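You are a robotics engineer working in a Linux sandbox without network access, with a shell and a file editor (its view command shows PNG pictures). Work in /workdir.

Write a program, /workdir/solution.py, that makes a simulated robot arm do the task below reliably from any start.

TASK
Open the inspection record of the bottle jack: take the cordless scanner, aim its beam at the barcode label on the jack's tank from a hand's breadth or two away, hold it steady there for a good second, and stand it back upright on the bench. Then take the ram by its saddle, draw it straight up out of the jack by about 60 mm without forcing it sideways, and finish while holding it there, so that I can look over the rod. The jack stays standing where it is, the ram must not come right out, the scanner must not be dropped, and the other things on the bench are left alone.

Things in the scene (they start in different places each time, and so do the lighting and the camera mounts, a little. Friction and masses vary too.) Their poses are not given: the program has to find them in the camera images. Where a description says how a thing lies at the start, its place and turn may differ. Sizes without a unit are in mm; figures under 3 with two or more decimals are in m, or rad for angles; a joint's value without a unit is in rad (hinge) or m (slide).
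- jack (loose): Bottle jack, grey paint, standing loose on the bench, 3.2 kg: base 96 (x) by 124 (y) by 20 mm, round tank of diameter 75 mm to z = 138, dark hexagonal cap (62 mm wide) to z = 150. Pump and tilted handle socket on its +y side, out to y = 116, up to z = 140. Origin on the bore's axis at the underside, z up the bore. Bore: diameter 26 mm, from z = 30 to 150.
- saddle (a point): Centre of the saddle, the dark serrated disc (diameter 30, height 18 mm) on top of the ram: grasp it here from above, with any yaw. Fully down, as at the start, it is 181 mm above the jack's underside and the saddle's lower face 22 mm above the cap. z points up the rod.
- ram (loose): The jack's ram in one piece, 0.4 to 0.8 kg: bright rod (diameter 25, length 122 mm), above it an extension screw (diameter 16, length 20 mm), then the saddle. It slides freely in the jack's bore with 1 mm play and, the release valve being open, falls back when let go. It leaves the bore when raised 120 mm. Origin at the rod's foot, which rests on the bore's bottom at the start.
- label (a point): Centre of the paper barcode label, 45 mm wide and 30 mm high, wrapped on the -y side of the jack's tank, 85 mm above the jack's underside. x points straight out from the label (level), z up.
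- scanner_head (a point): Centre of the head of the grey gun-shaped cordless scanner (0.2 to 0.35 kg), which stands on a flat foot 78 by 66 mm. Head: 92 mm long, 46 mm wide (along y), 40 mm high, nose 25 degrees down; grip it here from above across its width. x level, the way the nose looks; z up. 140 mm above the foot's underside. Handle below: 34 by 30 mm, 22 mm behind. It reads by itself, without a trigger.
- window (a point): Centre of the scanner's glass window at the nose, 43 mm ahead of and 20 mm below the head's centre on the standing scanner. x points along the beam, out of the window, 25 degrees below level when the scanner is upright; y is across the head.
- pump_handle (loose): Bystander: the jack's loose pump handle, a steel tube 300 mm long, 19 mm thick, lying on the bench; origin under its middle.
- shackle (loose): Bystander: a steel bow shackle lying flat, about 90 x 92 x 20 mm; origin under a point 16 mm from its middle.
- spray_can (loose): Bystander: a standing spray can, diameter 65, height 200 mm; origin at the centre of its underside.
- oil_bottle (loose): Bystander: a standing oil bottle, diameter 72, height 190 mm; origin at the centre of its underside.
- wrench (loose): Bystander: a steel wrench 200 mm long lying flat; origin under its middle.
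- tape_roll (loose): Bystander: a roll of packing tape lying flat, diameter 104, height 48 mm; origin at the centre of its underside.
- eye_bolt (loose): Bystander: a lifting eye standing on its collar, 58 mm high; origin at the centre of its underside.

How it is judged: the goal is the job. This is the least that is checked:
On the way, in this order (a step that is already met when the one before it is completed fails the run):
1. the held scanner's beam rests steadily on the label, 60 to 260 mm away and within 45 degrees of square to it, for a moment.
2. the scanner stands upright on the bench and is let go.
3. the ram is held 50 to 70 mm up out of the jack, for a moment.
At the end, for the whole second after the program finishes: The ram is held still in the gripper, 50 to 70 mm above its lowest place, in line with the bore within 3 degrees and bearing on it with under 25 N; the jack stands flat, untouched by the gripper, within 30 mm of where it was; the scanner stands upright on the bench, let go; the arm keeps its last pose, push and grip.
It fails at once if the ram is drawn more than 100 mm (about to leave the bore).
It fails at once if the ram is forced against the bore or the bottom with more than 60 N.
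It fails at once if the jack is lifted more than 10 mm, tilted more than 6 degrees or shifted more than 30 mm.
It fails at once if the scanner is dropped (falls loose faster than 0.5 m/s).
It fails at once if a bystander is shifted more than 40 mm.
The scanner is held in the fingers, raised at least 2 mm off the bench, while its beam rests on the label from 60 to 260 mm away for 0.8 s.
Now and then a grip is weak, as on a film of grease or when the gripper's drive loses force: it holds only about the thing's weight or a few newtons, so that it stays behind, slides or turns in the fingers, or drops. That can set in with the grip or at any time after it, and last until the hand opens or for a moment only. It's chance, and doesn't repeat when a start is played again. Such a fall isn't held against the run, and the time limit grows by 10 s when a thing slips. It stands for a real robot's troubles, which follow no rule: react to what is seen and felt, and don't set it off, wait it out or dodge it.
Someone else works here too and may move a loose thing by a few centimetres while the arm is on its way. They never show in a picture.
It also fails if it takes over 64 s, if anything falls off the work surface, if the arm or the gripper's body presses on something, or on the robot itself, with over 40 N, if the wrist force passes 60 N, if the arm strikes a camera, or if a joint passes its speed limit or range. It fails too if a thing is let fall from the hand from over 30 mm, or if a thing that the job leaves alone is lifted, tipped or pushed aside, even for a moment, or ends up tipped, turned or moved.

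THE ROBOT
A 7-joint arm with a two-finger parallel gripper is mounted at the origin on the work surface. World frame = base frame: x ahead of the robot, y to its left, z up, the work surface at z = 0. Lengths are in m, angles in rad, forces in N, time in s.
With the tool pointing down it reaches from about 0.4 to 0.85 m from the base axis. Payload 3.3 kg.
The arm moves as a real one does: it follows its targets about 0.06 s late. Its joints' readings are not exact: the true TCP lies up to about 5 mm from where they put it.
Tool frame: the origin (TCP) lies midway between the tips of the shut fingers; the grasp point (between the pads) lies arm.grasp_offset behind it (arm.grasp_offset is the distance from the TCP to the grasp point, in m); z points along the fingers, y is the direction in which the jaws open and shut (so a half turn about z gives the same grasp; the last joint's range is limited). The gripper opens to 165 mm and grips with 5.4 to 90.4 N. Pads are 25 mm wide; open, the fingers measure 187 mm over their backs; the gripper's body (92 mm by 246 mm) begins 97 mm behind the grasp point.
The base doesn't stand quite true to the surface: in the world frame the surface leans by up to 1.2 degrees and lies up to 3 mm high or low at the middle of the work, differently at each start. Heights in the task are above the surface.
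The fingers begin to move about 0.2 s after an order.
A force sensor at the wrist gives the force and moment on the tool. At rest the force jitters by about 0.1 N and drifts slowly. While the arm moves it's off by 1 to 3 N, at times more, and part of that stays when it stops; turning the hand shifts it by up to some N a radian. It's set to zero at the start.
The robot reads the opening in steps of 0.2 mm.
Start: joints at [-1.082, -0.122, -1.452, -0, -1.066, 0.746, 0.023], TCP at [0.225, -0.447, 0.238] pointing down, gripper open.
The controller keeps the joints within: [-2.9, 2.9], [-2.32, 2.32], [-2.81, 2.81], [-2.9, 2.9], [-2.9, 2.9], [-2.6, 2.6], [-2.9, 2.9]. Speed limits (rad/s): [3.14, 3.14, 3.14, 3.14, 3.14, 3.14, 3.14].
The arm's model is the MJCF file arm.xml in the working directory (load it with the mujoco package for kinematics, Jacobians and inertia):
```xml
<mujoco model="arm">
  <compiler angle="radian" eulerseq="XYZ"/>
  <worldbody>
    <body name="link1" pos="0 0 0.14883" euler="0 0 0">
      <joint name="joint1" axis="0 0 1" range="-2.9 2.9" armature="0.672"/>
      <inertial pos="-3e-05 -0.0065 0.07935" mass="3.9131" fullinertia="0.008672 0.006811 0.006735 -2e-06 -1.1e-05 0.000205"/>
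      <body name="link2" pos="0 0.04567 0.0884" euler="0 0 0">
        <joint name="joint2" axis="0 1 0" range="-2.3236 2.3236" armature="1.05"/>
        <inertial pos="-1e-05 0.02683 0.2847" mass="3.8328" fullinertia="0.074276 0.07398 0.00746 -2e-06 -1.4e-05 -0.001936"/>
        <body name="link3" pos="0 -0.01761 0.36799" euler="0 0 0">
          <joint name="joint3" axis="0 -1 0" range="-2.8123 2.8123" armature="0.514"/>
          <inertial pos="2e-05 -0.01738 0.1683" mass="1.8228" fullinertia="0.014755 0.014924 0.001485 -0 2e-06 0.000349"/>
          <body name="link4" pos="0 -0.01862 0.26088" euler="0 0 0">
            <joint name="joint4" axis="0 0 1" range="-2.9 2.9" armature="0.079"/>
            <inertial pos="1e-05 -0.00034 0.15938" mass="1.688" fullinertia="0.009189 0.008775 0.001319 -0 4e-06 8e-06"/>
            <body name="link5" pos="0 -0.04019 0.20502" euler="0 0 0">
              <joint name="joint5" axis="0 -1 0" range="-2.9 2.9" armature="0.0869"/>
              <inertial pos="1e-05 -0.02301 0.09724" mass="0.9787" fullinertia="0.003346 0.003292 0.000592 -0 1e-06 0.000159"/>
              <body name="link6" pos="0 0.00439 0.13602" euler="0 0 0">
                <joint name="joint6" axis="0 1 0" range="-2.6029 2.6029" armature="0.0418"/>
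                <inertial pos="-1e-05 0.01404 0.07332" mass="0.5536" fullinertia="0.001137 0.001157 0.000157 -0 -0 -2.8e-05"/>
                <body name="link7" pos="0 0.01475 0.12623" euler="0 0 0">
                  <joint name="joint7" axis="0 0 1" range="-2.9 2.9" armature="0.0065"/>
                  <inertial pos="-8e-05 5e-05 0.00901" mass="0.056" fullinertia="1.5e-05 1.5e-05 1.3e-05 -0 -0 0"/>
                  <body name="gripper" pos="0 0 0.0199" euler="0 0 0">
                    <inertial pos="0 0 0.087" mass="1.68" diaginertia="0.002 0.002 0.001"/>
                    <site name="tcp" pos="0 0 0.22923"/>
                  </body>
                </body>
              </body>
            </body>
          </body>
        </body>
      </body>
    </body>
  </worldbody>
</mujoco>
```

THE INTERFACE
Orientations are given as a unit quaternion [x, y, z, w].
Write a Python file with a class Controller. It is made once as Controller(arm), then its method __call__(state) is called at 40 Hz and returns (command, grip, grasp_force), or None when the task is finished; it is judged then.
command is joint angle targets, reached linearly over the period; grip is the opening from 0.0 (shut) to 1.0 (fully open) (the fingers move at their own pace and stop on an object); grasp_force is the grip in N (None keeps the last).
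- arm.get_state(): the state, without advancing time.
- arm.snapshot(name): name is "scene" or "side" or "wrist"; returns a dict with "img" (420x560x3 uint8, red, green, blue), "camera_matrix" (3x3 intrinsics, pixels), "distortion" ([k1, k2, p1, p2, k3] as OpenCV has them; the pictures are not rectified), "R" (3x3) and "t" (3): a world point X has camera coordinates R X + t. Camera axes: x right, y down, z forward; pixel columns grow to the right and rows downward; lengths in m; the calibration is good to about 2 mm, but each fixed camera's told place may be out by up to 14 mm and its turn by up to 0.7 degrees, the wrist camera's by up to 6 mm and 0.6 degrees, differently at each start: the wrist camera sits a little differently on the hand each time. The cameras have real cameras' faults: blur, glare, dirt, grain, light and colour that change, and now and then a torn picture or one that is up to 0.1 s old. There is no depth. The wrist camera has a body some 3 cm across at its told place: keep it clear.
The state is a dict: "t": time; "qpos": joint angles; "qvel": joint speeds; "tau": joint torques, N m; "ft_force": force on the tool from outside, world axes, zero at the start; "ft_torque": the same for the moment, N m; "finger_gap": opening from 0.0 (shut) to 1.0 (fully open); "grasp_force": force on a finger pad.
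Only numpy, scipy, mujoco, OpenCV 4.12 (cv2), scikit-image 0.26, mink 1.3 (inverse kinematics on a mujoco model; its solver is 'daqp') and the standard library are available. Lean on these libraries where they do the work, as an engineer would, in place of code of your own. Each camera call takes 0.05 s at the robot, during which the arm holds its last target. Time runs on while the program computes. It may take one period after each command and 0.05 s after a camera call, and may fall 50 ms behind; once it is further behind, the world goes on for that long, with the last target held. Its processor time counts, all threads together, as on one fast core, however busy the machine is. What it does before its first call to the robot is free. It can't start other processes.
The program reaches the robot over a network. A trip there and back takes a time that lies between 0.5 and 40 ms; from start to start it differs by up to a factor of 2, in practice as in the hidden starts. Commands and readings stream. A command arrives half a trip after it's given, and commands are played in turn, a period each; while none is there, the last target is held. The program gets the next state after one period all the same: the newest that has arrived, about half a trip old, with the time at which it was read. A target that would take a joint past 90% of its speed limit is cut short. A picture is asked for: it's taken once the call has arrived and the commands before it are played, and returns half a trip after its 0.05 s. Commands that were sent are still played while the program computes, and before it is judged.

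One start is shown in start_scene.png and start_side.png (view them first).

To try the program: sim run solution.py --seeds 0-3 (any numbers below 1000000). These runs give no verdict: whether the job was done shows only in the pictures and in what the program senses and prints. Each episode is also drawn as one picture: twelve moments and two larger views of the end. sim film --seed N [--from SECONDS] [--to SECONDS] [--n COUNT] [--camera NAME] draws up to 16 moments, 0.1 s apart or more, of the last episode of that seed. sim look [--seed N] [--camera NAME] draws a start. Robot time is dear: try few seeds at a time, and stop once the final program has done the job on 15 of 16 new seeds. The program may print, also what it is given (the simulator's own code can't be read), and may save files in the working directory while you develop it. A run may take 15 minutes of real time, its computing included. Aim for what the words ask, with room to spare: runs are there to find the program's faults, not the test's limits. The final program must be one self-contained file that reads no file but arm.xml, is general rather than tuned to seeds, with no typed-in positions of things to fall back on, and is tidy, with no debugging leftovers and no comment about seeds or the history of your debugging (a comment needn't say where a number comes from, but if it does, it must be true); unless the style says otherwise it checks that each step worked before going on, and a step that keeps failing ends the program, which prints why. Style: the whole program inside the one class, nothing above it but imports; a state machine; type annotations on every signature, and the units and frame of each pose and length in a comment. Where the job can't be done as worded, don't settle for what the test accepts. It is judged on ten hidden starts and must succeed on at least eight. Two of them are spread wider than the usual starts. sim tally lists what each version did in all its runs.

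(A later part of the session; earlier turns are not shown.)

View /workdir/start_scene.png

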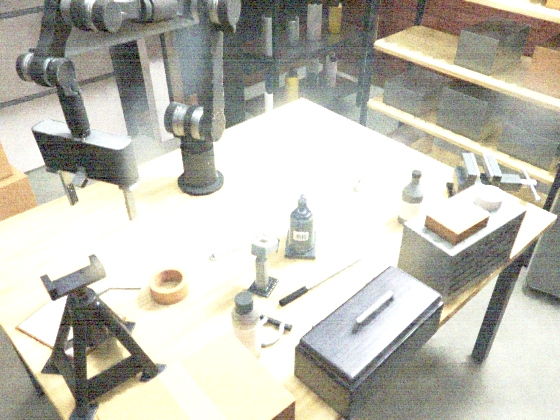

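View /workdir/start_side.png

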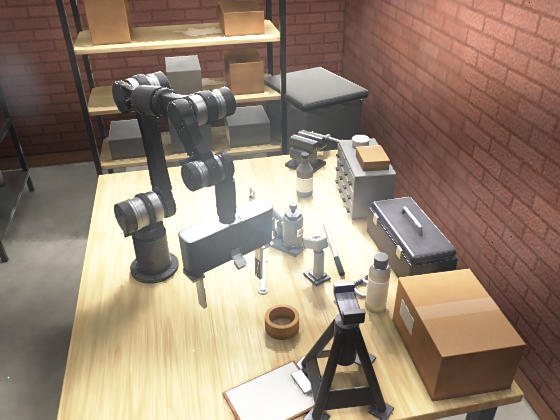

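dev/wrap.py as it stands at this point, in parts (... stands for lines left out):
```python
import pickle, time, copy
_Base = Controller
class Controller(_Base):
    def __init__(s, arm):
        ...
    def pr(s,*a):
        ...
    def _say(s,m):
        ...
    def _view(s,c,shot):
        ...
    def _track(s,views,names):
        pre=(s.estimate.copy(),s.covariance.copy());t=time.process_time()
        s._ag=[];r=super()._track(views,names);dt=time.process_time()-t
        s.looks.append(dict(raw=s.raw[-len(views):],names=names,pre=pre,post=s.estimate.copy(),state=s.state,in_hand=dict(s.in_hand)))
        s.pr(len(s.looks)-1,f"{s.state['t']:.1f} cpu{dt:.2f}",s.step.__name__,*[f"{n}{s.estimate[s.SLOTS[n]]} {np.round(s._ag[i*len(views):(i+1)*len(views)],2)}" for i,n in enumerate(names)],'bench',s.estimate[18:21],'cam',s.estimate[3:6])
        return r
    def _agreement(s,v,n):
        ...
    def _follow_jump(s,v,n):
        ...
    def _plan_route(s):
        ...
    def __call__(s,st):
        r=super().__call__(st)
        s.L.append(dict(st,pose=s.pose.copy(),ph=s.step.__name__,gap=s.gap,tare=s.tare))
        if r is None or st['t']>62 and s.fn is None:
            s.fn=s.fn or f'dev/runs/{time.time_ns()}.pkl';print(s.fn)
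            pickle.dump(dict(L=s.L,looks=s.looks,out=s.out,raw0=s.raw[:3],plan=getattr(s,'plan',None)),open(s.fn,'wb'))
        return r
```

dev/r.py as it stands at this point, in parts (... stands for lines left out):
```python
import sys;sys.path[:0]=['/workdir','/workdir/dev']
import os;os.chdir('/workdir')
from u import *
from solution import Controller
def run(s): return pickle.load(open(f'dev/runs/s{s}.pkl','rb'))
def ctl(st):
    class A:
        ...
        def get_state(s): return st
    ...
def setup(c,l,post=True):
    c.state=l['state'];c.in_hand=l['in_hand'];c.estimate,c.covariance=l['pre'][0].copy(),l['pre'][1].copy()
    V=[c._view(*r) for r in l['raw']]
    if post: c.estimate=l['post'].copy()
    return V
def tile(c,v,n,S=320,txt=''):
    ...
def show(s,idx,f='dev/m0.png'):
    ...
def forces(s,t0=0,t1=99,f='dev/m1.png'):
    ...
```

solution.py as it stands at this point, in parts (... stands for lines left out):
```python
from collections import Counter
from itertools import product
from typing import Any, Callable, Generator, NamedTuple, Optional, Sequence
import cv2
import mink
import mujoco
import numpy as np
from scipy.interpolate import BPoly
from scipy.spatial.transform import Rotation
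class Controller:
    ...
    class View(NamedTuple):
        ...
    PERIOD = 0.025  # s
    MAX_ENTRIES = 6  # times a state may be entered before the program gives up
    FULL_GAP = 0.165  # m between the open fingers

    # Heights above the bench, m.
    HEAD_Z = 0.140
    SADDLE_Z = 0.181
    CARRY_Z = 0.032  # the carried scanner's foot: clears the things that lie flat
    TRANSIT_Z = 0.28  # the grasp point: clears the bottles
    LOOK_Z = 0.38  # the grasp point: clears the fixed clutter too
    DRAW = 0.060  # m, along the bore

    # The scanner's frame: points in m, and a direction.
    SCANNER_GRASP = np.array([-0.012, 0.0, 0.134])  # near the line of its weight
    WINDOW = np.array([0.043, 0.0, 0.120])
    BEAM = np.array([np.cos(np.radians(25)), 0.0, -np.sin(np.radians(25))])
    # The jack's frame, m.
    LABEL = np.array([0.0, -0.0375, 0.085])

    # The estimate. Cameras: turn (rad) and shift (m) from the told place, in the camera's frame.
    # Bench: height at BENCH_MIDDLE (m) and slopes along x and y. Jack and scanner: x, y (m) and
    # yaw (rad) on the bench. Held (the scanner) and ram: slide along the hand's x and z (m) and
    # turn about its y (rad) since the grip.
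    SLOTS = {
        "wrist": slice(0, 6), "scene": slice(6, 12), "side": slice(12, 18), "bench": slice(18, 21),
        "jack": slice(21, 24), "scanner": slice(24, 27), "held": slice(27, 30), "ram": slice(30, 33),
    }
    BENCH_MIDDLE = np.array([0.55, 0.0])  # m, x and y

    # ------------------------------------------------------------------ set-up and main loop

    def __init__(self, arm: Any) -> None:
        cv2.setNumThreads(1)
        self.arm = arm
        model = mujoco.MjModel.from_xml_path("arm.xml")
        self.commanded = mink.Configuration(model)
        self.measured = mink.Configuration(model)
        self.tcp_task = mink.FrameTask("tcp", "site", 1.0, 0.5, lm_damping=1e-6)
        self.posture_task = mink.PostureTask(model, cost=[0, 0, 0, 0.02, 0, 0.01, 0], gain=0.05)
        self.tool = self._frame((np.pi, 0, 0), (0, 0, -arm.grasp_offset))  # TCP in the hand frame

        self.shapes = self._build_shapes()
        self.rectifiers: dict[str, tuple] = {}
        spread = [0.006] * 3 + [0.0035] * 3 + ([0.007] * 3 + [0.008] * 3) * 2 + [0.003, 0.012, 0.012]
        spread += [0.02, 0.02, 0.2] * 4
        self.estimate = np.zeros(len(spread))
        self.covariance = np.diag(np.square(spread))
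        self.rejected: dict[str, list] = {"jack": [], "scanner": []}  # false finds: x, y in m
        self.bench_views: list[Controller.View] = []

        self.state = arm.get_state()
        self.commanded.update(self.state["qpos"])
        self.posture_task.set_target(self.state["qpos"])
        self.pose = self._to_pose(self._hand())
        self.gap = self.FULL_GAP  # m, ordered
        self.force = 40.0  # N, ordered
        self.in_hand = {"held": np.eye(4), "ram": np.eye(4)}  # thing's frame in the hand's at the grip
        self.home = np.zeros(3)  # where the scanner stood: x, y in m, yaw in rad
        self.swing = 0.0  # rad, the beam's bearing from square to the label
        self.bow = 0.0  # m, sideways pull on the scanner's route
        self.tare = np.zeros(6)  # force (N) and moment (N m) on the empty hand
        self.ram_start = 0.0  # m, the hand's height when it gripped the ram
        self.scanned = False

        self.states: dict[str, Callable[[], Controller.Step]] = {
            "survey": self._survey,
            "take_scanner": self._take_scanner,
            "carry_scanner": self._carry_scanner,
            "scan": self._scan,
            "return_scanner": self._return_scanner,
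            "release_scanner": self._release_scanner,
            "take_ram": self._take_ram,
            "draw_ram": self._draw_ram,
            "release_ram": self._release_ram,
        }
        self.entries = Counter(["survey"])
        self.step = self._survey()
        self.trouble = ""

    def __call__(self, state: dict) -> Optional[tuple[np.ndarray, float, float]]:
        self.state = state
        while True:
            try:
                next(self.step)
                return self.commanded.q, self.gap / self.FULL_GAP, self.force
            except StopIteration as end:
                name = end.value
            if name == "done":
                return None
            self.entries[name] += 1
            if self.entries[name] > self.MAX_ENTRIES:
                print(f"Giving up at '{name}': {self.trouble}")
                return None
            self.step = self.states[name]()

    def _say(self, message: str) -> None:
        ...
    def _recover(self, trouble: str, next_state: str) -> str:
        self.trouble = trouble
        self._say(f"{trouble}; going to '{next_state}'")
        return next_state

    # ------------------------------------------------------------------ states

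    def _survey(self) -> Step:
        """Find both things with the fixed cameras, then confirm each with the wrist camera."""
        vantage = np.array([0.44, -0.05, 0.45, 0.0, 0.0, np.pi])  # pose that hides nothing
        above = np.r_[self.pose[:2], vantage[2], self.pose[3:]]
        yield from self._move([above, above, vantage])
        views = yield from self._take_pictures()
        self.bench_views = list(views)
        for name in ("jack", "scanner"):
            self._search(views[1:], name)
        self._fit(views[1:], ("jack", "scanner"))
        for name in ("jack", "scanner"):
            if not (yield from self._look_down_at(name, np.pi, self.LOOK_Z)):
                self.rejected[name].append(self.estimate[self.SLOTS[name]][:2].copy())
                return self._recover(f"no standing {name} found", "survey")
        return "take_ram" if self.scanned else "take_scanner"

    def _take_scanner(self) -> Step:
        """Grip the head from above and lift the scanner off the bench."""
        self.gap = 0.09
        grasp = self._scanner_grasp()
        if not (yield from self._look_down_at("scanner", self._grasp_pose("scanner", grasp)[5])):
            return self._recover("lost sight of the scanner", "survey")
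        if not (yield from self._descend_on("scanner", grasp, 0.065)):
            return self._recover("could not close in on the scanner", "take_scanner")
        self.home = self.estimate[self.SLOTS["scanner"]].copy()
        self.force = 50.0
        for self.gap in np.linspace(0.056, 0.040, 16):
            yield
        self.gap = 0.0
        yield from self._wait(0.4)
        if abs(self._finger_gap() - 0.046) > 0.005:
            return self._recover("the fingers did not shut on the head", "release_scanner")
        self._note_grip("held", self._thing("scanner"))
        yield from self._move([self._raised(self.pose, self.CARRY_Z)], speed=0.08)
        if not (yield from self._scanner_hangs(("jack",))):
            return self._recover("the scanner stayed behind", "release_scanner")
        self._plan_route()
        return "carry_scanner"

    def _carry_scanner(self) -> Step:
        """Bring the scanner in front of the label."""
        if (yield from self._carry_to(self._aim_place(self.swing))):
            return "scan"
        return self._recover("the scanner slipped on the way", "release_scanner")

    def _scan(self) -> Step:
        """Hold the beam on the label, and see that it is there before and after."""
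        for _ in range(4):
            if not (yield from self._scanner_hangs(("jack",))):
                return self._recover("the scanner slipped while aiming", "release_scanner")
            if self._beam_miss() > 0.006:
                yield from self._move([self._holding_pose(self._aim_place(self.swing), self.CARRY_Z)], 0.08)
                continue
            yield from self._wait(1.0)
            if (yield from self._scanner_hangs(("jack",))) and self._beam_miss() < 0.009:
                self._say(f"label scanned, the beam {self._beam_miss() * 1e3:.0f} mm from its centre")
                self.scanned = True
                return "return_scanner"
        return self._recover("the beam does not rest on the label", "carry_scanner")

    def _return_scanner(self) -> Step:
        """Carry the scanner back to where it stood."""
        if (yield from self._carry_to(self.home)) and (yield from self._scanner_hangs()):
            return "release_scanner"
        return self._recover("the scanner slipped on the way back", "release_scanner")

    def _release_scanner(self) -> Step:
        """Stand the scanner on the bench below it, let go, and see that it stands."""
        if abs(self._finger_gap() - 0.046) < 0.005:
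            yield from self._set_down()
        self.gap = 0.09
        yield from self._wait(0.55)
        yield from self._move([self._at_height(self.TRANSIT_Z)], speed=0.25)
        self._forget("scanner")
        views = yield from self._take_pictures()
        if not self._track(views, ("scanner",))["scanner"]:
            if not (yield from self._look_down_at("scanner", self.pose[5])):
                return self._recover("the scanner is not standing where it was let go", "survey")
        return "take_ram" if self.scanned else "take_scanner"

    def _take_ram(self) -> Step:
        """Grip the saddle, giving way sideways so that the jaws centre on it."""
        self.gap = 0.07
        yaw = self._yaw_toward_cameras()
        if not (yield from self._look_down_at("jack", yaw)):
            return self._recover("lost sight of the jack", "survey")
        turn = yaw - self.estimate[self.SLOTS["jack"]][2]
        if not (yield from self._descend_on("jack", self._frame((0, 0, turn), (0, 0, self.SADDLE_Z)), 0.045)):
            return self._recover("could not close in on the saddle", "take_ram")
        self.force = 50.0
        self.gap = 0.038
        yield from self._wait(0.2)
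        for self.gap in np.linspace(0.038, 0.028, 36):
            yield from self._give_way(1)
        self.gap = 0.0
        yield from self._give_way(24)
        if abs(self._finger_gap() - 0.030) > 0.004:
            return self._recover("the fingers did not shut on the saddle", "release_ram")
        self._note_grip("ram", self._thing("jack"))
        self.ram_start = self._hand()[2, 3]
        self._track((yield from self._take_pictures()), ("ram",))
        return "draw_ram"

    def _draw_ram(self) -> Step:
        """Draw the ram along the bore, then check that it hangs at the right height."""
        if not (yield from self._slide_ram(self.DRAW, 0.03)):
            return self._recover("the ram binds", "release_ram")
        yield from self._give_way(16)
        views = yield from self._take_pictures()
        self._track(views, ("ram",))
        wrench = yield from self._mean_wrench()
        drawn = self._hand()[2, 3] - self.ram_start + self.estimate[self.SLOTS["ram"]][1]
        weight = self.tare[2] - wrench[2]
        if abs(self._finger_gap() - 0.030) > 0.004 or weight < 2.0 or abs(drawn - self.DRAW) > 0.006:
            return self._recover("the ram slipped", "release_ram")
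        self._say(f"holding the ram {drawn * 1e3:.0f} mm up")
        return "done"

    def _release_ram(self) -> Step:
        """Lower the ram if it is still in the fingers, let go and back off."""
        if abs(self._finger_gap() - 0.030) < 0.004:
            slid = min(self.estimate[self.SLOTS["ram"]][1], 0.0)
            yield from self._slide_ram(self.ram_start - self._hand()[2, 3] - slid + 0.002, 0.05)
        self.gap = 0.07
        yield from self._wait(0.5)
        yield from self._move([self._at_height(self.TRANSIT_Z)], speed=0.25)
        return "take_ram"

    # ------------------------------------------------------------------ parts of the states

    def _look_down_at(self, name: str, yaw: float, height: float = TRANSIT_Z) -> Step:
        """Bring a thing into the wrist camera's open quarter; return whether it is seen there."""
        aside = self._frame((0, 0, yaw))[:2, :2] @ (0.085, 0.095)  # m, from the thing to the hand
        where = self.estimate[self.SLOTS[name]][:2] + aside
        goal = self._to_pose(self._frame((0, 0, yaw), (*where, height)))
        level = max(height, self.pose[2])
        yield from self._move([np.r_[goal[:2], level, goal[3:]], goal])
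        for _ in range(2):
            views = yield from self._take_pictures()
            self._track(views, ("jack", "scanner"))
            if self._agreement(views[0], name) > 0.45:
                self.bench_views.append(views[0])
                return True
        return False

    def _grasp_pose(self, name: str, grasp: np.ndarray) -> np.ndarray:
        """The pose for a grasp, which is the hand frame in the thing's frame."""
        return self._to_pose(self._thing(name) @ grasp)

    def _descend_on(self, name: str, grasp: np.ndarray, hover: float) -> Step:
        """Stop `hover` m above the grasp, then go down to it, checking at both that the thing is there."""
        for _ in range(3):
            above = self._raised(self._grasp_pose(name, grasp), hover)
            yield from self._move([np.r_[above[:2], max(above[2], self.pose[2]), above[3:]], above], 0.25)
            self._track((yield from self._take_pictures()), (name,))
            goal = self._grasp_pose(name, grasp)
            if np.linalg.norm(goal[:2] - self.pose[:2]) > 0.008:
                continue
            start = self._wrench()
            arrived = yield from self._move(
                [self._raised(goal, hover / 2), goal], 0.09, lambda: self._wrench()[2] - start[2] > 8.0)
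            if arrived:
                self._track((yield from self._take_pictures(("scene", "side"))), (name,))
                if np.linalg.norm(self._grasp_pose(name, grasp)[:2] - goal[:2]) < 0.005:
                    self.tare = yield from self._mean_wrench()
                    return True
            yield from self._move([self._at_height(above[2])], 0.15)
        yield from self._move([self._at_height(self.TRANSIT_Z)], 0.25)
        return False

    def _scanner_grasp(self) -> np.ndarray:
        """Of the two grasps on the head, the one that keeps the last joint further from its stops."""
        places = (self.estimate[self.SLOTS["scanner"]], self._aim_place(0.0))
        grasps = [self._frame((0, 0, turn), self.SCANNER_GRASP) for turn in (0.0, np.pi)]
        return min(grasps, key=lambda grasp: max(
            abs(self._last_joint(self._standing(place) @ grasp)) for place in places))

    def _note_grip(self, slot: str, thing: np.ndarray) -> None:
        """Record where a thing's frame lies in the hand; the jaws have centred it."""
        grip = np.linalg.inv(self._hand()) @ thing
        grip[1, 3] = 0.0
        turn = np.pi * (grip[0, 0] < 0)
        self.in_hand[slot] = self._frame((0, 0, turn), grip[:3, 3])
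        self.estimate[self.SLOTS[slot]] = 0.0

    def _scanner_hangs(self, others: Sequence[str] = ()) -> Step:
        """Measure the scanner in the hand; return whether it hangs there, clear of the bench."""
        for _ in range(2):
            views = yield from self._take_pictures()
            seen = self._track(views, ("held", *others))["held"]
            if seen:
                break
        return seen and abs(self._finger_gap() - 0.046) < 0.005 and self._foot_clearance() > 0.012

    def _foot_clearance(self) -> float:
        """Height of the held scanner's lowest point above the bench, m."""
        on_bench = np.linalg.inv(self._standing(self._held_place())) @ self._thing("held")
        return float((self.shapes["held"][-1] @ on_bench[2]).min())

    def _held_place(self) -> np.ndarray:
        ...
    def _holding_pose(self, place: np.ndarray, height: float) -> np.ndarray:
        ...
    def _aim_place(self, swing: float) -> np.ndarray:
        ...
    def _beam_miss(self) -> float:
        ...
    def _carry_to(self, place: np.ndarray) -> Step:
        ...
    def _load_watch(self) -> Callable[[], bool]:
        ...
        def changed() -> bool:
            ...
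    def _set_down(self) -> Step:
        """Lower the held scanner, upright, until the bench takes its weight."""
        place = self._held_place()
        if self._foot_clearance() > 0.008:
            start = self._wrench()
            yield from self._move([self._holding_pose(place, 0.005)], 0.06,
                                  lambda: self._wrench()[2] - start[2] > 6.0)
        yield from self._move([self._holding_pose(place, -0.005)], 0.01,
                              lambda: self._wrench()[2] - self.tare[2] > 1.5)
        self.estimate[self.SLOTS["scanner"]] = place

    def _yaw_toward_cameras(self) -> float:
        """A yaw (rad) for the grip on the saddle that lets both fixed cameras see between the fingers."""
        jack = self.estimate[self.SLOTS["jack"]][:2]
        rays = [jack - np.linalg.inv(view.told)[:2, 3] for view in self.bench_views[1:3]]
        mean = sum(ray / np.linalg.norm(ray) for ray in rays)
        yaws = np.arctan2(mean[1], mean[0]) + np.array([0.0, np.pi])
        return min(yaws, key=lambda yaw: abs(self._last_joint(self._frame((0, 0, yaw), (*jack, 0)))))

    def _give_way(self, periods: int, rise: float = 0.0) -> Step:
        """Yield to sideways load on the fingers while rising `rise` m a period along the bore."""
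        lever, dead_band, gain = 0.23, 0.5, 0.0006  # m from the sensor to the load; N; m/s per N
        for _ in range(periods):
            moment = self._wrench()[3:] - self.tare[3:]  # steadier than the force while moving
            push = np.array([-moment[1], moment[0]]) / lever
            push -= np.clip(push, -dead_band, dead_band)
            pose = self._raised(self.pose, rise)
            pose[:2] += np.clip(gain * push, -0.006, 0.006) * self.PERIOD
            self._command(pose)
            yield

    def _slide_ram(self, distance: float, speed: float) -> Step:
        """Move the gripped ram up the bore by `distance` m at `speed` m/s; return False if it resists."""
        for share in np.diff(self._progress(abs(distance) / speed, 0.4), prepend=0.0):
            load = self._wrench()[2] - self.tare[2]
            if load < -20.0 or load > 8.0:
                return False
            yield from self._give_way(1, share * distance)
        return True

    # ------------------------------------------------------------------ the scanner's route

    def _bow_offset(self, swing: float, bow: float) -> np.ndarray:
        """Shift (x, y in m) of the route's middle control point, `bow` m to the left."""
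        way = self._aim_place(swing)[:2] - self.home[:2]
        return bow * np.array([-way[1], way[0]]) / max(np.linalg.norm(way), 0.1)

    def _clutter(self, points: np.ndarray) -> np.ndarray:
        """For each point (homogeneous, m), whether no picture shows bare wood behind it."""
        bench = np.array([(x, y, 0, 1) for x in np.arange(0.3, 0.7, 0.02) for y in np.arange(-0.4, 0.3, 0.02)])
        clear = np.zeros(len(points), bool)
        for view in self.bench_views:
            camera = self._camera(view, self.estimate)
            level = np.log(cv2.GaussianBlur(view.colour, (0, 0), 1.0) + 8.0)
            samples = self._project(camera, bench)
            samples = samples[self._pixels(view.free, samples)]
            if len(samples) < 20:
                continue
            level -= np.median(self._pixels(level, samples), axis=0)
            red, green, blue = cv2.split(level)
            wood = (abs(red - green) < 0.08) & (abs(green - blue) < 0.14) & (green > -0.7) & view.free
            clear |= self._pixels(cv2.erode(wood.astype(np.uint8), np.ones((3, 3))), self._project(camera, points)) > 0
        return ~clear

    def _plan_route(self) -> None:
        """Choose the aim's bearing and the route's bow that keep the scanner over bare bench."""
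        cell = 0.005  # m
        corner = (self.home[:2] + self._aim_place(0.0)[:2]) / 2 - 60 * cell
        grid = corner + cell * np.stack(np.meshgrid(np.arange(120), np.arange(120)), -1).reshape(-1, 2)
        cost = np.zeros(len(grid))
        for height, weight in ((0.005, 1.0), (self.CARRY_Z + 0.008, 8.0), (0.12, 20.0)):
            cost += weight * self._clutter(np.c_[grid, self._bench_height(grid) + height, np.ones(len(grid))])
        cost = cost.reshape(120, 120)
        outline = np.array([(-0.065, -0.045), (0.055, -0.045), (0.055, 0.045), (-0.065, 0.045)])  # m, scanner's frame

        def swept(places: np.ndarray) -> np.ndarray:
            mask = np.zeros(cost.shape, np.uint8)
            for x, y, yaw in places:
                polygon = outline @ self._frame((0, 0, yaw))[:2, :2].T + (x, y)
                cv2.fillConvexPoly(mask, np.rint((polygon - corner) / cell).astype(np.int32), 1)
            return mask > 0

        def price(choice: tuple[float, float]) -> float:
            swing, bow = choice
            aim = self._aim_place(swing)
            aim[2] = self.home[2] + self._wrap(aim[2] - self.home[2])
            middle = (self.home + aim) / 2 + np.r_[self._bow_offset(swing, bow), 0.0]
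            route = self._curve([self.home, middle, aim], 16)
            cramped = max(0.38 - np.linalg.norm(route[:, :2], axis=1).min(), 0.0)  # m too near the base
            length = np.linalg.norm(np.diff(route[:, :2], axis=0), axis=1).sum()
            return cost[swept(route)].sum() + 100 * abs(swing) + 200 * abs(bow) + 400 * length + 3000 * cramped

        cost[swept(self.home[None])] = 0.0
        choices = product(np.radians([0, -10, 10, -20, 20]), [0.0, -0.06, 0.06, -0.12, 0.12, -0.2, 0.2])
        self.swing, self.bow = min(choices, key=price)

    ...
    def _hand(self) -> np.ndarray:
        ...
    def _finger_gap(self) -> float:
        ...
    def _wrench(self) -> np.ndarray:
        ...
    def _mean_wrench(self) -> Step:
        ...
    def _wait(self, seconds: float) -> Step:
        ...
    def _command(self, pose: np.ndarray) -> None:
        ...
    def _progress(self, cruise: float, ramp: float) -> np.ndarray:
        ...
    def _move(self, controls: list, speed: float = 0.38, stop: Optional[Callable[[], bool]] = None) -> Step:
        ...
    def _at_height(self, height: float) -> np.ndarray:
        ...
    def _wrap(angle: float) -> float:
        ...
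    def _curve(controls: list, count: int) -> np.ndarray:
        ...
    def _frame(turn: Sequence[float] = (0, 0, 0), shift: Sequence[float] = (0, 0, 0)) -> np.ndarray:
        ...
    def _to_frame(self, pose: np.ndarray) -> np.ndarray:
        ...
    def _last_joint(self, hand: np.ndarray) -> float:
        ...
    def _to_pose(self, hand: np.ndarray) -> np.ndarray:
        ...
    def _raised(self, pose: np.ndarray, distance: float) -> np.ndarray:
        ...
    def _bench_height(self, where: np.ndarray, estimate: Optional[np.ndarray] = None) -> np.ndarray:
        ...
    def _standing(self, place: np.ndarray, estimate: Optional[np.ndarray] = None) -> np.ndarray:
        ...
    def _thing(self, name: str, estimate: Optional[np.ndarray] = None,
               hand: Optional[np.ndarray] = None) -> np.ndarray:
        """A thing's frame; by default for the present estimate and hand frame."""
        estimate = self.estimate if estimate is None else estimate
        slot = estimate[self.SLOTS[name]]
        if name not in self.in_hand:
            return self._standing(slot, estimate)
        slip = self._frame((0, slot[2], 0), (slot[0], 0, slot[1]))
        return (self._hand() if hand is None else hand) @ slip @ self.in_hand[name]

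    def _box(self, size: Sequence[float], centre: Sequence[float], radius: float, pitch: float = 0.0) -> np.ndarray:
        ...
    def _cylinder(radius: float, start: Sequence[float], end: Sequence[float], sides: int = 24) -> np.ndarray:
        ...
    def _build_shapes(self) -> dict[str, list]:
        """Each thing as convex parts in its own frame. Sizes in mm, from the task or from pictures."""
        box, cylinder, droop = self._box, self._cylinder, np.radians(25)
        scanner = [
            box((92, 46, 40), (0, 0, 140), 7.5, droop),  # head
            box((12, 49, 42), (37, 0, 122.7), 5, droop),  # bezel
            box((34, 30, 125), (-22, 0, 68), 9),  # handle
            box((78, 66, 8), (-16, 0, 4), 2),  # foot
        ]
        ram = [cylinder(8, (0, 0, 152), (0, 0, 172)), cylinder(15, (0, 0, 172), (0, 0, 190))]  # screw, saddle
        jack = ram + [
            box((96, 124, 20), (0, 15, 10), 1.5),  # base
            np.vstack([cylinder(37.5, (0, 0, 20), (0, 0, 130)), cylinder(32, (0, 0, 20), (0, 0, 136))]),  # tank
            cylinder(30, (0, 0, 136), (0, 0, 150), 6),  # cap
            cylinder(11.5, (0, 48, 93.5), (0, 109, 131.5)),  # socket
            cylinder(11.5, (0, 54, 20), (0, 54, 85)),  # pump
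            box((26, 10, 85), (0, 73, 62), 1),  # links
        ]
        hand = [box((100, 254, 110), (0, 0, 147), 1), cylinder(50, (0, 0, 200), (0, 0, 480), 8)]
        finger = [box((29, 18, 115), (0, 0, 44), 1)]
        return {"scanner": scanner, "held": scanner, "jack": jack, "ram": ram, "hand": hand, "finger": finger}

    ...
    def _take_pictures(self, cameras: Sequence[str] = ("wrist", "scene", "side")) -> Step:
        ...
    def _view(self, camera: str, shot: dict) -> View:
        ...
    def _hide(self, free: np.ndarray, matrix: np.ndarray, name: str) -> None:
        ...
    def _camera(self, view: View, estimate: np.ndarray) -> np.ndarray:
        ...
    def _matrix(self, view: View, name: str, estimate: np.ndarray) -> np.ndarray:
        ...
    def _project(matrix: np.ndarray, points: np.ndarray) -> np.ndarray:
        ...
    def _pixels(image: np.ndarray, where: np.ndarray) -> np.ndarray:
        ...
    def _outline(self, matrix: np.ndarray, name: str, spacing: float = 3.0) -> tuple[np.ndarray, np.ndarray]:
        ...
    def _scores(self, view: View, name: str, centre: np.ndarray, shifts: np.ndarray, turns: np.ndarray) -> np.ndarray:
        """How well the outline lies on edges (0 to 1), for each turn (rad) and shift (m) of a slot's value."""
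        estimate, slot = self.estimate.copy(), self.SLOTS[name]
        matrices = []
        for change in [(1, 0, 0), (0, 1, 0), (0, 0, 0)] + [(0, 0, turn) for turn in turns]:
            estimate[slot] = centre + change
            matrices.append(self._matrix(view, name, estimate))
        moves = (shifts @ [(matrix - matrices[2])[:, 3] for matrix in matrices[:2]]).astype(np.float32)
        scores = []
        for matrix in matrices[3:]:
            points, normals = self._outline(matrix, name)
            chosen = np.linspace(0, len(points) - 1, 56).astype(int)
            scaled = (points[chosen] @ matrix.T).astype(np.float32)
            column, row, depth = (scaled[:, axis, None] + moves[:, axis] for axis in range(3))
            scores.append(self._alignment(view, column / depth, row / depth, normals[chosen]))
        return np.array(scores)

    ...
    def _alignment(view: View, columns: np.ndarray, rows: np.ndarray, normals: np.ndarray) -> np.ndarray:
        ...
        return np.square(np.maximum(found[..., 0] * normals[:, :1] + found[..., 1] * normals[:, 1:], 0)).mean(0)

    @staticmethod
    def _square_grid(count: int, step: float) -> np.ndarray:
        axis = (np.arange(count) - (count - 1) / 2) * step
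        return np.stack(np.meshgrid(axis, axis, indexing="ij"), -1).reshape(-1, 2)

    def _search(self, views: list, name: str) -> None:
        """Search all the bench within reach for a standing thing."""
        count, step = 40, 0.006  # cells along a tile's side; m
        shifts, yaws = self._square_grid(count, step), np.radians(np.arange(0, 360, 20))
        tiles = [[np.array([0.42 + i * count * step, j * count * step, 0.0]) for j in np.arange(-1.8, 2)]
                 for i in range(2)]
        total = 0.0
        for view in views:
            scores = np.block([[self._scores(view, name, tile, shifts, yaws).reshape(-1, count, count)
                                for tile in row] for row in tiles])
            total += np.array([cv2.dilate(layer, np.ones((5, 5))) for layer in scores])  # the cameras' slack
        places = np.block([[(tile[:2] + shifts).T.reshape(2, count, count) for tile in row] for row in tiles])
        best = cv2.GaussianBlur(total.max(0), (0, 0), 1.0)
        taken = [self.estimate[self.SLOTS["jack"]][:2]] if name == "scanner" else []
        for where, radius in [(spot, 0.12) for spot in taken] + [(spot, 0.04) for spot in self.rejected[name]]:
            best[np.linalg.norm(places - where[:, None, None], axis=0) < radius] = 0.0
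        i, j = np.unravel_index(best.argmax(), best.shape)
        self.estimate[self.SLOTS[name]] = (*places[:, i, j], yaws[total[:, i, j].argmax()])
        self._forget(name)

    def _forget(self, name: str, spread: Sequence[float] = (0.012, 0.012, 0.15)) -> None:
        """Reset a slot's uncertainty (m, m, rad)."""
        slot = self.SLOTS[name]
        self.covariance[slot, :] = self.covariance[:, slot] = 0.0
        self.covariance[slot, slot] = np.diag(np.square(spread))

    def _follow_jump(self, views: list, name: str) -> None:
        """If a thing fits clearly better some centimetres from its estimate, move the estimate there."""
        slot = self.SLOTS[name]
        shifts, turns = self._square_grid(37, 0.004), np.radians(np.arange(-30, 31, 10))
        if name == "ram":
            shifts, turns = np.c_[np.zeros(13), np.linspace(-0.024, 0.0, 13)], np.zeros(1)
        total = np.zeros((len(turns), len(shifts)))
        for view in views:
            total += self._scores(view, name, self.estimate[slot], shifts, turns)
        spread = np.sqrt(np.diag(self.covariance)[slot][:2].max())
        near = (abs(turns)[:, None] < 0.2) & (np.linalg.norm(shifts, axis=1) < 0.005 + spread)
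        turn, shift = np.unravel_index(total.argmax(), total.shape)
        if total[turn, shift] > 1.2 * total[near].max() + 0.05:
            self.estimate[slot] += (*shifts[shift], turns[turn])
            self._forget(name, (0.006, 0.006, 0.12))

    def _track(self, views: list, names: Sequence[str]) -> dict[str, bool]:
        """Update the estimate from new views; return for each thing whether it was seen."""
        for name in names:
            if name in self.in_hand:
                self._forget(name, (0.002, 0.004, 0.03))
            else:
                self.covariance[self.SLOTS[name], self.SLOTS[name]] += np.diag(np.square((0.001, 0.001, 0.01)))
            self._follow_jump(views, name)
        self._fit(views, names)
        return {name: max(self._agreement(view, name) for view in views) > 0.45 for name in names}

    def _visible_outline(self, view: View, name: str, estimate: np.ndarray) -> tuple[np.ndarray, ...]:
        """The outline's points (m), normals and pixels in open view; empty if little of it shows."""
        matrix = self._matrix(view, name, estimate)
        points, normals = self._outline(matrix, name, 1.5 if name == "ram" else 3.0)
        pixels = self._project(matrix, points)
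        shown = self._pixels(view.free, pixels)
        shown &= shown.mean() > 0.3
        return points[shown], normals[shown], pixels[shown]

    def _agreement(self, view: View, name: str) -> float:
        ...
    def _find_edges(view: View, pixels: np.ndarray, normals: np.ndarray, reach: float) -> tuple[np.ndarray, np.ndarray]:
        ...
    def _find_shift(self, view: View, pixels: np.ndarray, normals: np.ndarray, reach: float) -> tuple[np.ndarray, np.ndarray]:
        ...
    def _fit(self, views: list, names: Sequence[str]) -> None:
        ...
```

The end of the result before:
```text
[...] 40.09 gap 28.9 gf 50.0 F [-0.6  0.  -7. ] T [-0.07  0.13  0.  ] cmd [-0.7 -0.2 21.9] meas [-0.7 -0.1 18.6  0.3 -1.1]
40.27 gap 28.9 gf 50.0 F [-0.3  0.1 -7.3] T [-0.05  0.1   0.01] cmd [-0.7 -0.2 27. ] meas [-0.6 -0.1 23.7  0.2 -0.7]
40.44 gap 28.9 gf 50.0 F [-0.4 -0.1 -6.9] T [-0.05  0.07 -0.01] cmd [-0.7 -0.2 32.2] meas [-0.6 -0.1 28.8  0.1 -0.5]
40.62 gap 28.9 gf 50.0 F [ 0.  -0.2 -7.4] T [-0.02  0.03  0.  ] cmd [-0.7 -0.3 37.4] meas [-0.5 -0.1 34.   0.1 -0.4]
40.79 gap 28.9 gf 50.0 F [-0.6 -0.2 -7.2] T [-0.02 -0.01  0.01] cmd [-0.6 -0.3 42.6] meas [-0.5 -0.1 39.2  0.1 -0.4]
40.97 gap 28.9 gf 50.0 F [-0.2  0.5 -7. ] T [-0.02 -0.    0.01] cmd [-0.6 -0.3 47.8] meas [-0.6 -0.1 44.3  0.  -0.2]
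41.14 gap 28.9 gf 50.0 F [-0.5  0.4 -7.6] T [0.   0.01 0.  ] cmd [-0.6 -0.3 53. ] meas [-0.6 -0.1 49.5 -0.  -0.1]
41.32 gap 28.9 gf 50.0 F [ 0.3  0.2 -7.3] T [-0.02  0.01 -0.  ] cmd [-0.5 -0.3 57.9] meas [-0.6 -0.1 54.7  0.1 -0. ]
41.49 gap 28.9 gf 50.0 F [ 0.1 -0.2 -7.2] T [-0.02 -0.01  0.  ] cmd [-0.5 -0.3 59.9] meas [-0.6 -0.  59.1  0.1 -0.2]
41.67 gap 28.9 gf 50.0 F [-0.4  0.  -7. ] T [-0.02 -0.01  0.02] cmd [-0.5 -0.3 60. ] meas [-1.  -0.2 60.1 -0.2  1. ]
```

```bash
cd /workdir; python - <<'E'
s=open('solution.py').read()
def rep(a,b):
    global s
    assert s.count(a)==1,(s.count(a),a)
    s=s.replace(a,b)
def between(a,b,new):
    global s
    i=s.index(a);j=s.index(b,i);s=s[:i]+new+s[j:]
rep('''    # yaw (rad) on the bench. Held (the scanner) and ram: slide along the hand's x and z (m) and
    # turn about its y (rad) since the grip.''','''    # yaw (rad) on the bench. Held: the gripped scanner's slide along the hand's x and z (m) and its
    # turn about the hand's y (rad).''')
rep(''' "held": slice(27, 30), "ram": slice(30, 33),''',''' "held": slice(27, 30),''')
rep("[0.02, 0.02, 0.2] * 4","[0.02, 0.02, 0.2] * 3")
rep('''        self.rejected: dict[str, list] = {"jack": [], "scanner": []}  # false finds: x, y in m
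''','''        self.found: list[str] = []  # things that the wrist camera has confirmed
''')
rep('''    DRAW = 0.060  # m, along the bore
''','''
    DRAW = 0.060  # m, along the bore
    HEAD_WIDTH = 0.046  # m
    SADDLE_WIDTH = 0.030  # m
    GRIP_FORCE = 50.0  # N
''')
between('        self.force = 40.0','    def __call__','''        self.grip = np.eye(4)  # the scanner's frame in the hand frame, as it was gripped
        self.home = np.zeros(3)  # where the scanner stood: x, y in m, yaw in rad
        self.swing = 0.0  # rad, the beam's bearing from square to the label
        self.bow = 0.0  # m, sideways pull on the scanner's route
        self.tare = np.zeros(6)  # force (N) and moment (N m) on the empty hand
        self.ram_start = 0.0  # m, the hand's z when it gripped the ram
        self.saddle_look = np.zeros(0)  # the saddle in the wrist camera when it was gripped
        self.lifted = False
        self.scanned = False

        self.states: dict[str, Callable[[], Controller.Step]] = {
            "survey": self._survey,
            "approach_scanner": self._approach_scanner,
            "take_scanner": self._take_scanner,
            "carry_scanner": self._carry_scanner,
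            "scan": self._scan,
            "return_scanner": self._return_scanner,
            "release_scanner": self._release_scanner,
            "approach_ram": self._approach_ram,
            "take_ram": self._take_ram,
            "draw_ram": self._draw_ram,
            "hold_ram": self._hold_ram,
            "release_ram": self._release_ram,
        }
        self.entries = Counter(["survey"])
        self.step = self._survey()
        self.trouble = ""

''')
rep("self.gap / self.FULL_GAP, self.force","self.gap / self.FULL_GAP, self.GRIP_FORCE")
between('    def _survey(','    def _grasp_pose','''    def _survey(self) -> Step:
        """Find both things with the fixed cameras, and confirm each with the wrist camera."""
        vantage = np.array([0.44, -0.05, 0.45, 0.0, 0.0, np.pi])  # a pose that hides nothing
        above = np.r_[self.pose[:2], vantage[2], self.pose[3:]]
        yield from self._move([above, above, vantage])
        views = yield from self._take_pictures()
        self.bench_views += views
        self.found = []
        # The hand turns between its two looks at the jack, which shows where its camera sits.
        for name, turn in (("jack", np.pi / 2), ("scanner", np.pi)):
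            before = self.estimate, self.covariance
            for place in self._search(views[1:], name):
                self.estimate, self.covariance = before[0].copy(), before[1].copy()
                self.estimate[self.SLOTS[name]] = place
                self._forget(name)
                self._fit(views[1:], (name,))
                self._fit(views[:1], (name,))
                if (yield from self._look_down_at(name, np.arctan2(place[1], place[0]) + turn, self.LOOK_Z)):
                    self.found.append(name)
                    break
            else:
                self.estimate, self.covariance = before
                return self._recover(f"no standing {name} found", "survey")
        return "approach_ram" if self.scanned else "approach_scanner"

    def _approach_scanner(self) -> Step:
        """Measure the scanner from close by, the hand already turned for the grip."""
        self.gap = 0.09
        if (yield from self._look_down_at("scanner", self._grasp_pose("scanner", self._scanner_grasp())[5])):
            return "take_scanner"
        return self._recover("lost sight of the scanner", "survey")

    def _take_scanner(self) -> Step:
        """Grip the head from above and lift the scanner off the bench."""
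        if not (yield from self._descend_on("scanner", self._scanner_grasp(), 0.065)):
            return self._recover("could not close in on the scanner", "approach_scanner")
        for self.gap in np.linspace(self.HEAD_WIDTH + 0.010, self.HEAD_WIDTH - 0.006, 16):
            yield
        self.gap = 0.0
        yield from self._wait(0.4)
        self._note_grip()
        if not self._grips(self.HEAD_WIDTH):
            return self._recover("no firm grip on the head", "release_scanner")
        if not self.lifted:
            self.home = self.estimate[self.SLOTS["scanner"]].copy()
        yield from self._move([self._raised(self.pose, self.CARRY_Z)], speed=0.08)
        if not (yield from self._scanner_hangs(("jack",))):
            return self._recover("the scanner slipped when lifted", "release_scanner")
        if not self.lifted:
            self.lifted = True
            self._plan_route()
        return "return_scanner" if self.scanned else "carry_scanner"

    def _carry_scanner(self) -> Step:
        """Bring the scanner in front of the label."""
        if (yield from self._carry_to(self._aim_place(self.swing))):
            return "scan"
        return self._recover("the scanner slipped on the way", "release_scanner")

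    def _scan(self) -> Step:
        """Hold the beam on the label, and see that it is there before and after."""
        was_on_label = False
        for _ in range(6):
            if not (yield from self._scanner_hangs(("jack",))):
                return self._recover("the scanner slipped while aiming", "release_scanner")
            miss = self._beam_miss()
            if was_on_label and miss < 0.009:
                self._say(f"label scanned, the beam {miss * 1e3:.0f} mm from its centre")
                self.scanned = True
                return "return_scanner"
            was_on_label = miss < 0.006
            if was_on_label:
                yield from self._wait(1.0)
            else:
                yield from self._carry_to(self._aim_place(self.swing))
        return self._recover("the beam does not rest on the label", "release_scanner")

    def _return_scanner(self) -> Step:
        """Carry the scanner back to where it stood."""
        if (yield from self._carry_to(self.home)) and (yield from self._scanner_hangs()):
            return "release_scanner"
        return self._recover("the scanner slipped on the way back", "release_scanner")

    def _release_scanner(self) -> Step:
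        """Stand the scanner on the bench below it, let go, and see that it stands."""
        if abs(self._finger_gap() - self.HEAD_WIDTH) < 0.004:
            if self._foot_clearance() > 0.022 and self._is_littered(self._held_place()):
                yield from self._carry_to(self.home)
            yield from self._set_down()
        self.estimate[self.SLOTS["scanner"]] = self._held_place()
        self._forget("scanner")
        self.gap = 0.09
        yield from self._wait(0.55)
        yield from self._move([self._at_height(self.TRANSIT_Z)], speed=0.25)
        if not self._track((yield from self._take_pictures()), ("scanner",))["scanner"]:
            if not (yield from self._look_down_at("scanner", self.pose[5])):
                return self._recover("the scanner is not standing where it was let go", "survey")
        if self.scanned and not self._is_littered(self.estimate[self.SLOTS["scanner"]]):
            return "approach_ram"
        return "take_scanner"

    def _approach_ram(self) -> Step:
        """Measure the jack from close by, the hand already turned for the grip."""
        self.gap = 0.07
        if (yield from self._look_down_at("jack", self._grasp_pose("jack", self._saddle_grasp())[5])):
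            return "take_ram"
        return self._recover("lost sight of the jack", "survey")

    def _take_ram(self) -> Step:
        """Grip the saddle, giving way sideways so that the jaws centre on it."""
        if not (yield from self._descend_on("jack", self._saddle_grasp(), 0.045)):
            return self._recover("could not close in on the saddle", "approach_ram")
        self.gap = self.SADDLE_WIDTH + 0.008
        yield from self._wait(0.2)
        for self.gap in np.linspace(self.gap, self.SADDLE_WIDTH - 0.002, 32):
            yield from self._give_way(1)
        self.gap = 0.0
        yield from self._give_way(14)
        self.ram_start = self._hand()[2, 3]
        if not self._grips(self.SADDLE_WIDTH):
            return self._recover("no firm grip on the saddle", "release_ram")
        self._command(np.r_[self._hand()[:2, 3], self.pose[2:]])  # stay where the jaws have pulled the hand
        view, = yield from self._take_pictures(("wrist",))
        self.saddle_look = self._saddle_patch(view, 0.0)
        return "draw_ram"

    def _draw_ram(self) -> Step:
        """Draw the ram up along the bore."""
        if (yield from self._slide_ram(self.DRAW, 0.03)):
            return "hold_ram"
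        return self._recover("the ram slipped or bound while drawn", "release_ram")

    def _hold_ram(self) -> Step:
        """Check that the ram hangs still in the fingers, at the right height and free in the bore."""
        slides = []
        for _ in range(2):
            yield from self._give_way(14)
            slides.append((yield from self._ram_slide()))
        load = (yield from self._mean_wrench()) - self.tare
        drawn = self._hand()[2, 3] - self.ram_start - slides[1]
        held = self._grips(self.SADDLE_WIDTH) and load[2] < -2.0 and slides[1] - slides[0] < 0.0012
        if not held or abs(drawn - self.DRAW) > 0.005:
            return self._recover("the ram slipped", "release_ram")
        if np.linalg.norm(load[:2]) > 6.0:
            return self._recover("the ram bears on the bore", "hold_ram")
        self._say(f"holding the ram {drawn * 1e3:.0f} mm up")
        return "done"

    def _release_ram(self) -> Step:
        """Lower the ram if it is still in the fingers, then let go and back off."""
        if abs(self._finger_gap() - self.SADDLE_WIDTH) < 0.004:
            drawn = self._hand()[2, 3] - self.ram_start
            if drawn > 0.003:
                drawn -= yield from self._ram_slide()
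                yield from self._slide_ram(-max(drawn - 0.001, 0.0), 0.05)
        self.gap = 0.07
        yield from self._wait(0.5)
        yield from self._move([self._at_height(self.ram_start + 0.045)], speed=0.15)
        return "take_ram"

    # ------------------------------------------------------------------ parts of the states

    def _look_down_at(self, name: str, yaw: float, height: float = TRANSIT_Z) -> Step:
        """Bring a thing into the wrist camera's open quarter; return whether it is seen there.

        The hand takes the given yaw (rad), with the grasp point at z = `height` m.
        """
        aside = self._frame((0, 0, yaw))[:2, :2] @ (0.085, 0.095)  # m, from the thing to the hand
        where = self.estimate[self.SLOTS[name]][:2] + aside
        radius = np.linalg.norm(where)
        where *= np.clip(radius, 0.34, 0.98 - 0.85 * height) / radius  # m, the arm's reach at that height
        goal = self._to_pose(self._frame((0, 0, yaw), (*where, height)))
        yield from self._move([np.r_[goal[:2], max(height, self.pose[2]), goal[3:]], goal])
        for _ in range(2):
            views = yield from self._take_pictures()
            self._track(views, sorted({name, *self.found}))
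            if self._agreement(views[0], name) > 0.55:
                self.bench_views.append(views[0])
                return True
        return False

''')
between('    def _note_grip','    def _foot_clearance','''    def _saddle_grasp(self) -> np.ndarray:
        """A grasp with the jaws along the jack's y, which leaves bare bench behind the saddle."""
        grasps = [self._frame((0, 0, turn), (0, 0, self.SADDLE_Z)) for turn in (0.0, np.pi)]
        return min(grasps, key=lambda grasp: abs(self._last_joint(self._thing("jack") @ grasp)))

    def _grips(self, width: float) -> bool:
        """Whether the fingers press firmly on something `width` m wide."""
        return abs(self._finger_gap() - width) < 0.004 and self.state["grasp_force"] > self.GRIP_FORCE / 2

    def _note_grip(self) -> None:
        """Record where the scanner lies in the hand, the jaws having centred and squared it."""
        grip = np.linalg.inv(self._hand()) @ self._thing("scanner")
        self.grip = self._frame((0, 0, np.pi * (grip[0, 0] < 0)), grip[:3, 3] * (1, 0, 1))
        self.estimate[self.SLOTS["held"]] = 0.0

    def _scanner_hangs(self, others: Sequence[str] = ()) -> Step:
        """Measure the scanner in the hand; return whether it hangs there firmly, clear of the bench."""
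        seen = self._track((yield from self._take_pictures()), ("held", *others))["held"]
        if not seen and (yield from self._mean_wrench())[2] - self.tare[2] > -1.0:
            return False
        turned = abs(self.estimate[self.SLOTS["held"]][2])
        return self._grips(self.HEAD_WIDTH) and self._foot_clearance() > 0.015 and turned < 0.2

''')
between('    def _yaw_toward_cameras','    def _give_way','')
rep('''                              lambda: self._wrench()[2] - self.tare[2] > 1.5)
        self.estimate[self.SLOTS["scanner"]] = place
''','''                              lambda: self._wrench()[2] - self.tare[2] > 1.5)
''')
rep("0.23, 0.5, 0.0006","0.23, 0.5, 0.001")
between('    def _slide_ram','    # ------------------------------------------------------------------ the scanner','''    def _slide_ram(self, distance: float, speed: float) -> Step:
        """Move the ram up the bore by `distance` m at `speed` m/s; return False if it resists or is lost."""
        for share in np.diff(self._progress(abs(distance) / speed, 0.4), prepend=0.0):
            load = np.sign(distance) * (self.tare[2] - self._wrench()[2])  # N against the move
            if load > (20.0 if distance > 0 else 5.0) or abs(self._finger_gap() - self.SADDLE_WIDTH) > 0.004:
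                return False
            yield from self._give_way(1, share * distance)
        return True

    def _saddle_patch(self, view: View, slide: float) -> np.ndarray:
        """The normalised look of a strip over the saddle's top and far rim, if it has slid `slide` m down."""
        strip = np.array([(x, y, 0.009 - slide, 1.0)  # m, hand frame
                          for x in np.linspace(-0.010, 0.019, 59) for y in np.linspace(-0.010, -0.004, 7)])
        pixels = self._project(self._camera(view, self.estimate) @ view.hand, strip).astype(np.float32)
        patch = np.sqrt(cv2.remap(view.colour, pixels[None], None, cv2.INTER_LINEAR)[0].mean(1))
        patch -= patch.mean()
        return patch / (np.linalg.norm(patch) + 1e-6)

    def _ram_slide(self) -> Step:
        """How far the ram has slid down in the fingers since the grip, m."""
        view, = yield from self._take_pictures(("wrist",))
        return max(np.arange(-0.002, 0.022, 0.0005), key=lambda slide: self._saddle_patch(view, slide) @ self.saddle_look)

''')
rep('''    def _plan_route(''','''    def _is_littered(self, place: np.ndarray) -> bool:
        """Whether something lies where the scanner's foot would stand, at a place other than its own."""
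        foot = np.array([(x, y, 0.005, 1.0)  # m, scanner's frame
                         for x in np.linspace(-0.055, 0.023, 14) for y in np.linspace(-0.033, 0.033, 12)])
        away = self.lifted and np.linalg.norm(place[:2] - self.home[:2]) > 0.02
        return bool(away and self._clutter(foot @ self._standing(place).T).mean() > 0.05)

    def _plan_route(''')
rep('''        if name not in self.in_hand:''','''        if name != "held":''')
rep("@ slip @ self.in_hand[name]","@ slip @ self.grip")
rep('''        ram = [cylinder(8, (0, 0, 152), (0, 0, 172)), cylinder(15, (0, 0, 172), (0, 0, 190))]  # screw, saddle
        jack = ram + [
''','''        jack = [
            cylinder(15, (0, 0, 172), (0, 0, 190)),  # saddle
            cylinder(8, (0, 0, 150), (0, 0, 172)),  # screw
''')
rep(''' "ram": ram,''','')
between('    def _search(','    def _forget','''    def _search(self, views: list, name: str) -> list[np.ndarray]:
        """The likeliest places (x, y in m, yaw in rad) of a standing thing, on all the bench within reach."""
        count, step = 44, 0.006  # cells along a tile's side; m
        shifts, yaws = self._square_grid(count, step), np.radians(np.arange(0, 360, 20))
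        tiles = [[np.array([0.29 + i * count * step, -0.06 + j * count * step, 0.0]) for j in (-1.5, -0.5, 0.5, 1.5)]
                 for i in (0.5, 1.5)]
        total = 0.0
        for view in views:
            scores = np.block([[self._scores(view, name, tile, shifts, yaws).reshape(-1, count, count)
                                for tile in row] for row in tiles])
            total += np.array([cv2.dilate(layer, np.ones((5, 5))) for layer in scores])  # the cameras' slack
        spots = np.block([[(tile[:2] + shifts).T.reshape(2, count, count) for tile in row] for row in tiles])
        spots, best = np.moveaxis(spots, 0, -1), cv2.GaussianBlur(total.max(0), (0, 0), 1.0)
        for other in self.found:
            best[np.linalg.norm(spots - self.estimate[self.SLOTS[other]][:2], axis=2) < 0.12] = 0.0
        places = []
        for _ in range(3):
            i, j = np.unravel_index(best.argmax(), best.shape)
            places.append(np.r_[spots[i, j], yaws[total[:, i, j].argmax()]])
            best[np.linalg.norm(spots - spots[i, j], axis=2) < 0.06] = 0.0
        return places

''')
rep('''        if name == "ram":
            shifts, turns = np.c_[np.zeros(13), np.linspace(-0.024, 0.0, 13)], np.zeros(1)
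''','')
rep('if name in self.in_hand:','if name == "held":')
rep('self._outline(matrix, name, 1.5 if name == "ram" else 3.0)','self._outline(matrix, name)')
open('solution.py','w').write(s)
w=open('dev/wrap.py').read().replace("in_hand=dict(s.in_hand)","grip=s.grip.copy()").replace("    def _plan_route","""    def _ram_slide(s):
        r=yield from super()._ram_slide();v=super()._view(*s.raw[-1]);s.pr('slide',round(r,4),'ncc',round(float(s._saddle_patch(v,r)@s.saddle_look),3),'F',s._wrench()-s.tare);return r
    def _plan_route""").replace("raw0=s.raw[:3]","raw0=s.raw[:3],wr=[r for r in s.raw if r[0]=='wrist'][-3:]")
open('dev/wrap.py','w').write(w)
w=open('dev/r.py').read().replace("c.in_hand=l['in_hand']","c.grip=l['grip'] if 'grip' in l else l['in_hand']['held']").replace("l['pre'][0].copy(),l['pre'][1].copy()","l['pre'][0][:30].copy(),l['pre'][1][:30,:30].copy()").replace("l['post'].copy()","l['post'][:30].copy()")
open('dev/r.py','w').write(w)
E
cd dev; python - <<'E'
from r import *
R=run(0);c=ctl(R['L'][0]);q0=c.commanded.q.copy()
for z in (.38,.28,.134):
    c.commanded.update(q0);c.pose=c._to_pose(c._hand())
    for _ in c._move([np.array([.3,0,z,0,0,np.pi])]):pass
    o=[]
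    for r in np.arange(.3,.9,.04):
        for _ in c._move([np.array([r,0,z,0,0,np.pi])]):pass
        o.append((round(r,2),c.commanded.q[2].round(2)))
    print(z,' '.join(f'{a}:{b}' for a,b in o))
# margin of the jump test on logged looks
for s in (0,1,2,3,4,5,7):
    R=run(s);c=ctl(R['L'][0]);o=[]
    for i,l in enumerate(R['looks']):
        V=setup(c,l,False)
        for n in l['names']:
            if n=='ram':continue
            sh,tu=c._square_grid(37,.004),np.radians(np.arange(-30,31,10));T=sum(c._scores(v,n,c.estimate[c.SLOTS[n]],sh,tu) for v in V);d=np.linalg.norm(sh,axis=1)
            o.append((round(T[:,d>.016].max()/T[2:5,d<.007].max(),2),i,n,round(float(T.max()),2)))
    print(s,[(float(a),b,n,t) for a,b,n,t in sorted(o)[-4:]])
E
```

```text
0.38 0.3:-1.4 0.34:-1.35 0.38:-1.28 0.42:-1.21 0.46:-1.12 0.5:-1.01 0.54:-0.89 0.58:-0.75 0.62:-0.56 0.66:-0.27 0.7:0.0 0.74:0.0 0.78:0.0 0.82:-0.0 0.86:0.07 0.9:1.23
0.28 0.3:-1.73 0.34:-1.67 0.38:-1.61 0.42:-1.54 0.46:-1.46 0.5:-1.37 0.54:-1.26 0.58:-1.15 0.62:-1.01 0.66:-0.86 0.7:-0.66 0.74:-0.38 0.78:-0.01 0.82:0.0 0.86:0.0 0.9:-0.52
0.134 0.3:-2.12 0.34:-2.06 0.38:-1.99 0.42:-1.91 0.46:-1.83 0.5:-1.74 0.54:-1.64 0.58:-1.53 0.62:-1.41 0.66:-1.28 0.7:-1.13 0.74:-0.96 0.78:-0.76 0.82:-0.49 0.86:-0.03 0.9:0.0
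0 [(0.8799999952316284, 7, 'held', 1.11), (0.8999999761581421, 5, 'jack', 0.79), (0.8999999761581421, 6, 'held', 1.1), (1.0800000429153442, 0, 'jack', 1.92)]
1 [(0.8399999737739563, 5, 'held', 0.94), (0.8500000238418579, 7, 'held', 1.03), (0.8700000047683716, 8, 'held', 0.95), (0.8899999856948853, 6, 'held', 1.01)]
2 [(0.8600000143051147, 0, 'jack', 2.18), (0.8899999856948853, 6, 'held', 0.98), (0.8999999761581421, 9, 'held', 0.99), (1.7599999904632568, 3, 'scanner', 1.71)]
3 [(0.8500000238418579, 7, 'jack', 0.9), (0.8600000143051147, 7, 'held', 1.07), (0.8899999856948853, 8, 'held', 1.06), (2.0299999713897705, 3, 'scanner', 1.53)]
4 [(0.8899999856948853, 5, 'held', 0.88), (0.8899999856948853, 8, 'held', 1.07), (0.8999999761581421, 6, 'held', 1.06), (0.8999999761581421, 7, 'held', 1.08)]
5 [(0.8199999928474426, 7, 'jack', 1.03), (0.8600000143051147, 7, 'held', 1.13), (0.8799999952316284, 0, 'jack', 1.8), (0.8799999952316284, 6, 'held', 1.13)]
7 [(0.8899999856948853, 6, 'held', 1.08), (0.9100000262260437, 7, 'held', 1.1), (0.949999988079071, 5, 'held', 0.78), (0.949999988079071, 8, 'held', 0.74)]
```

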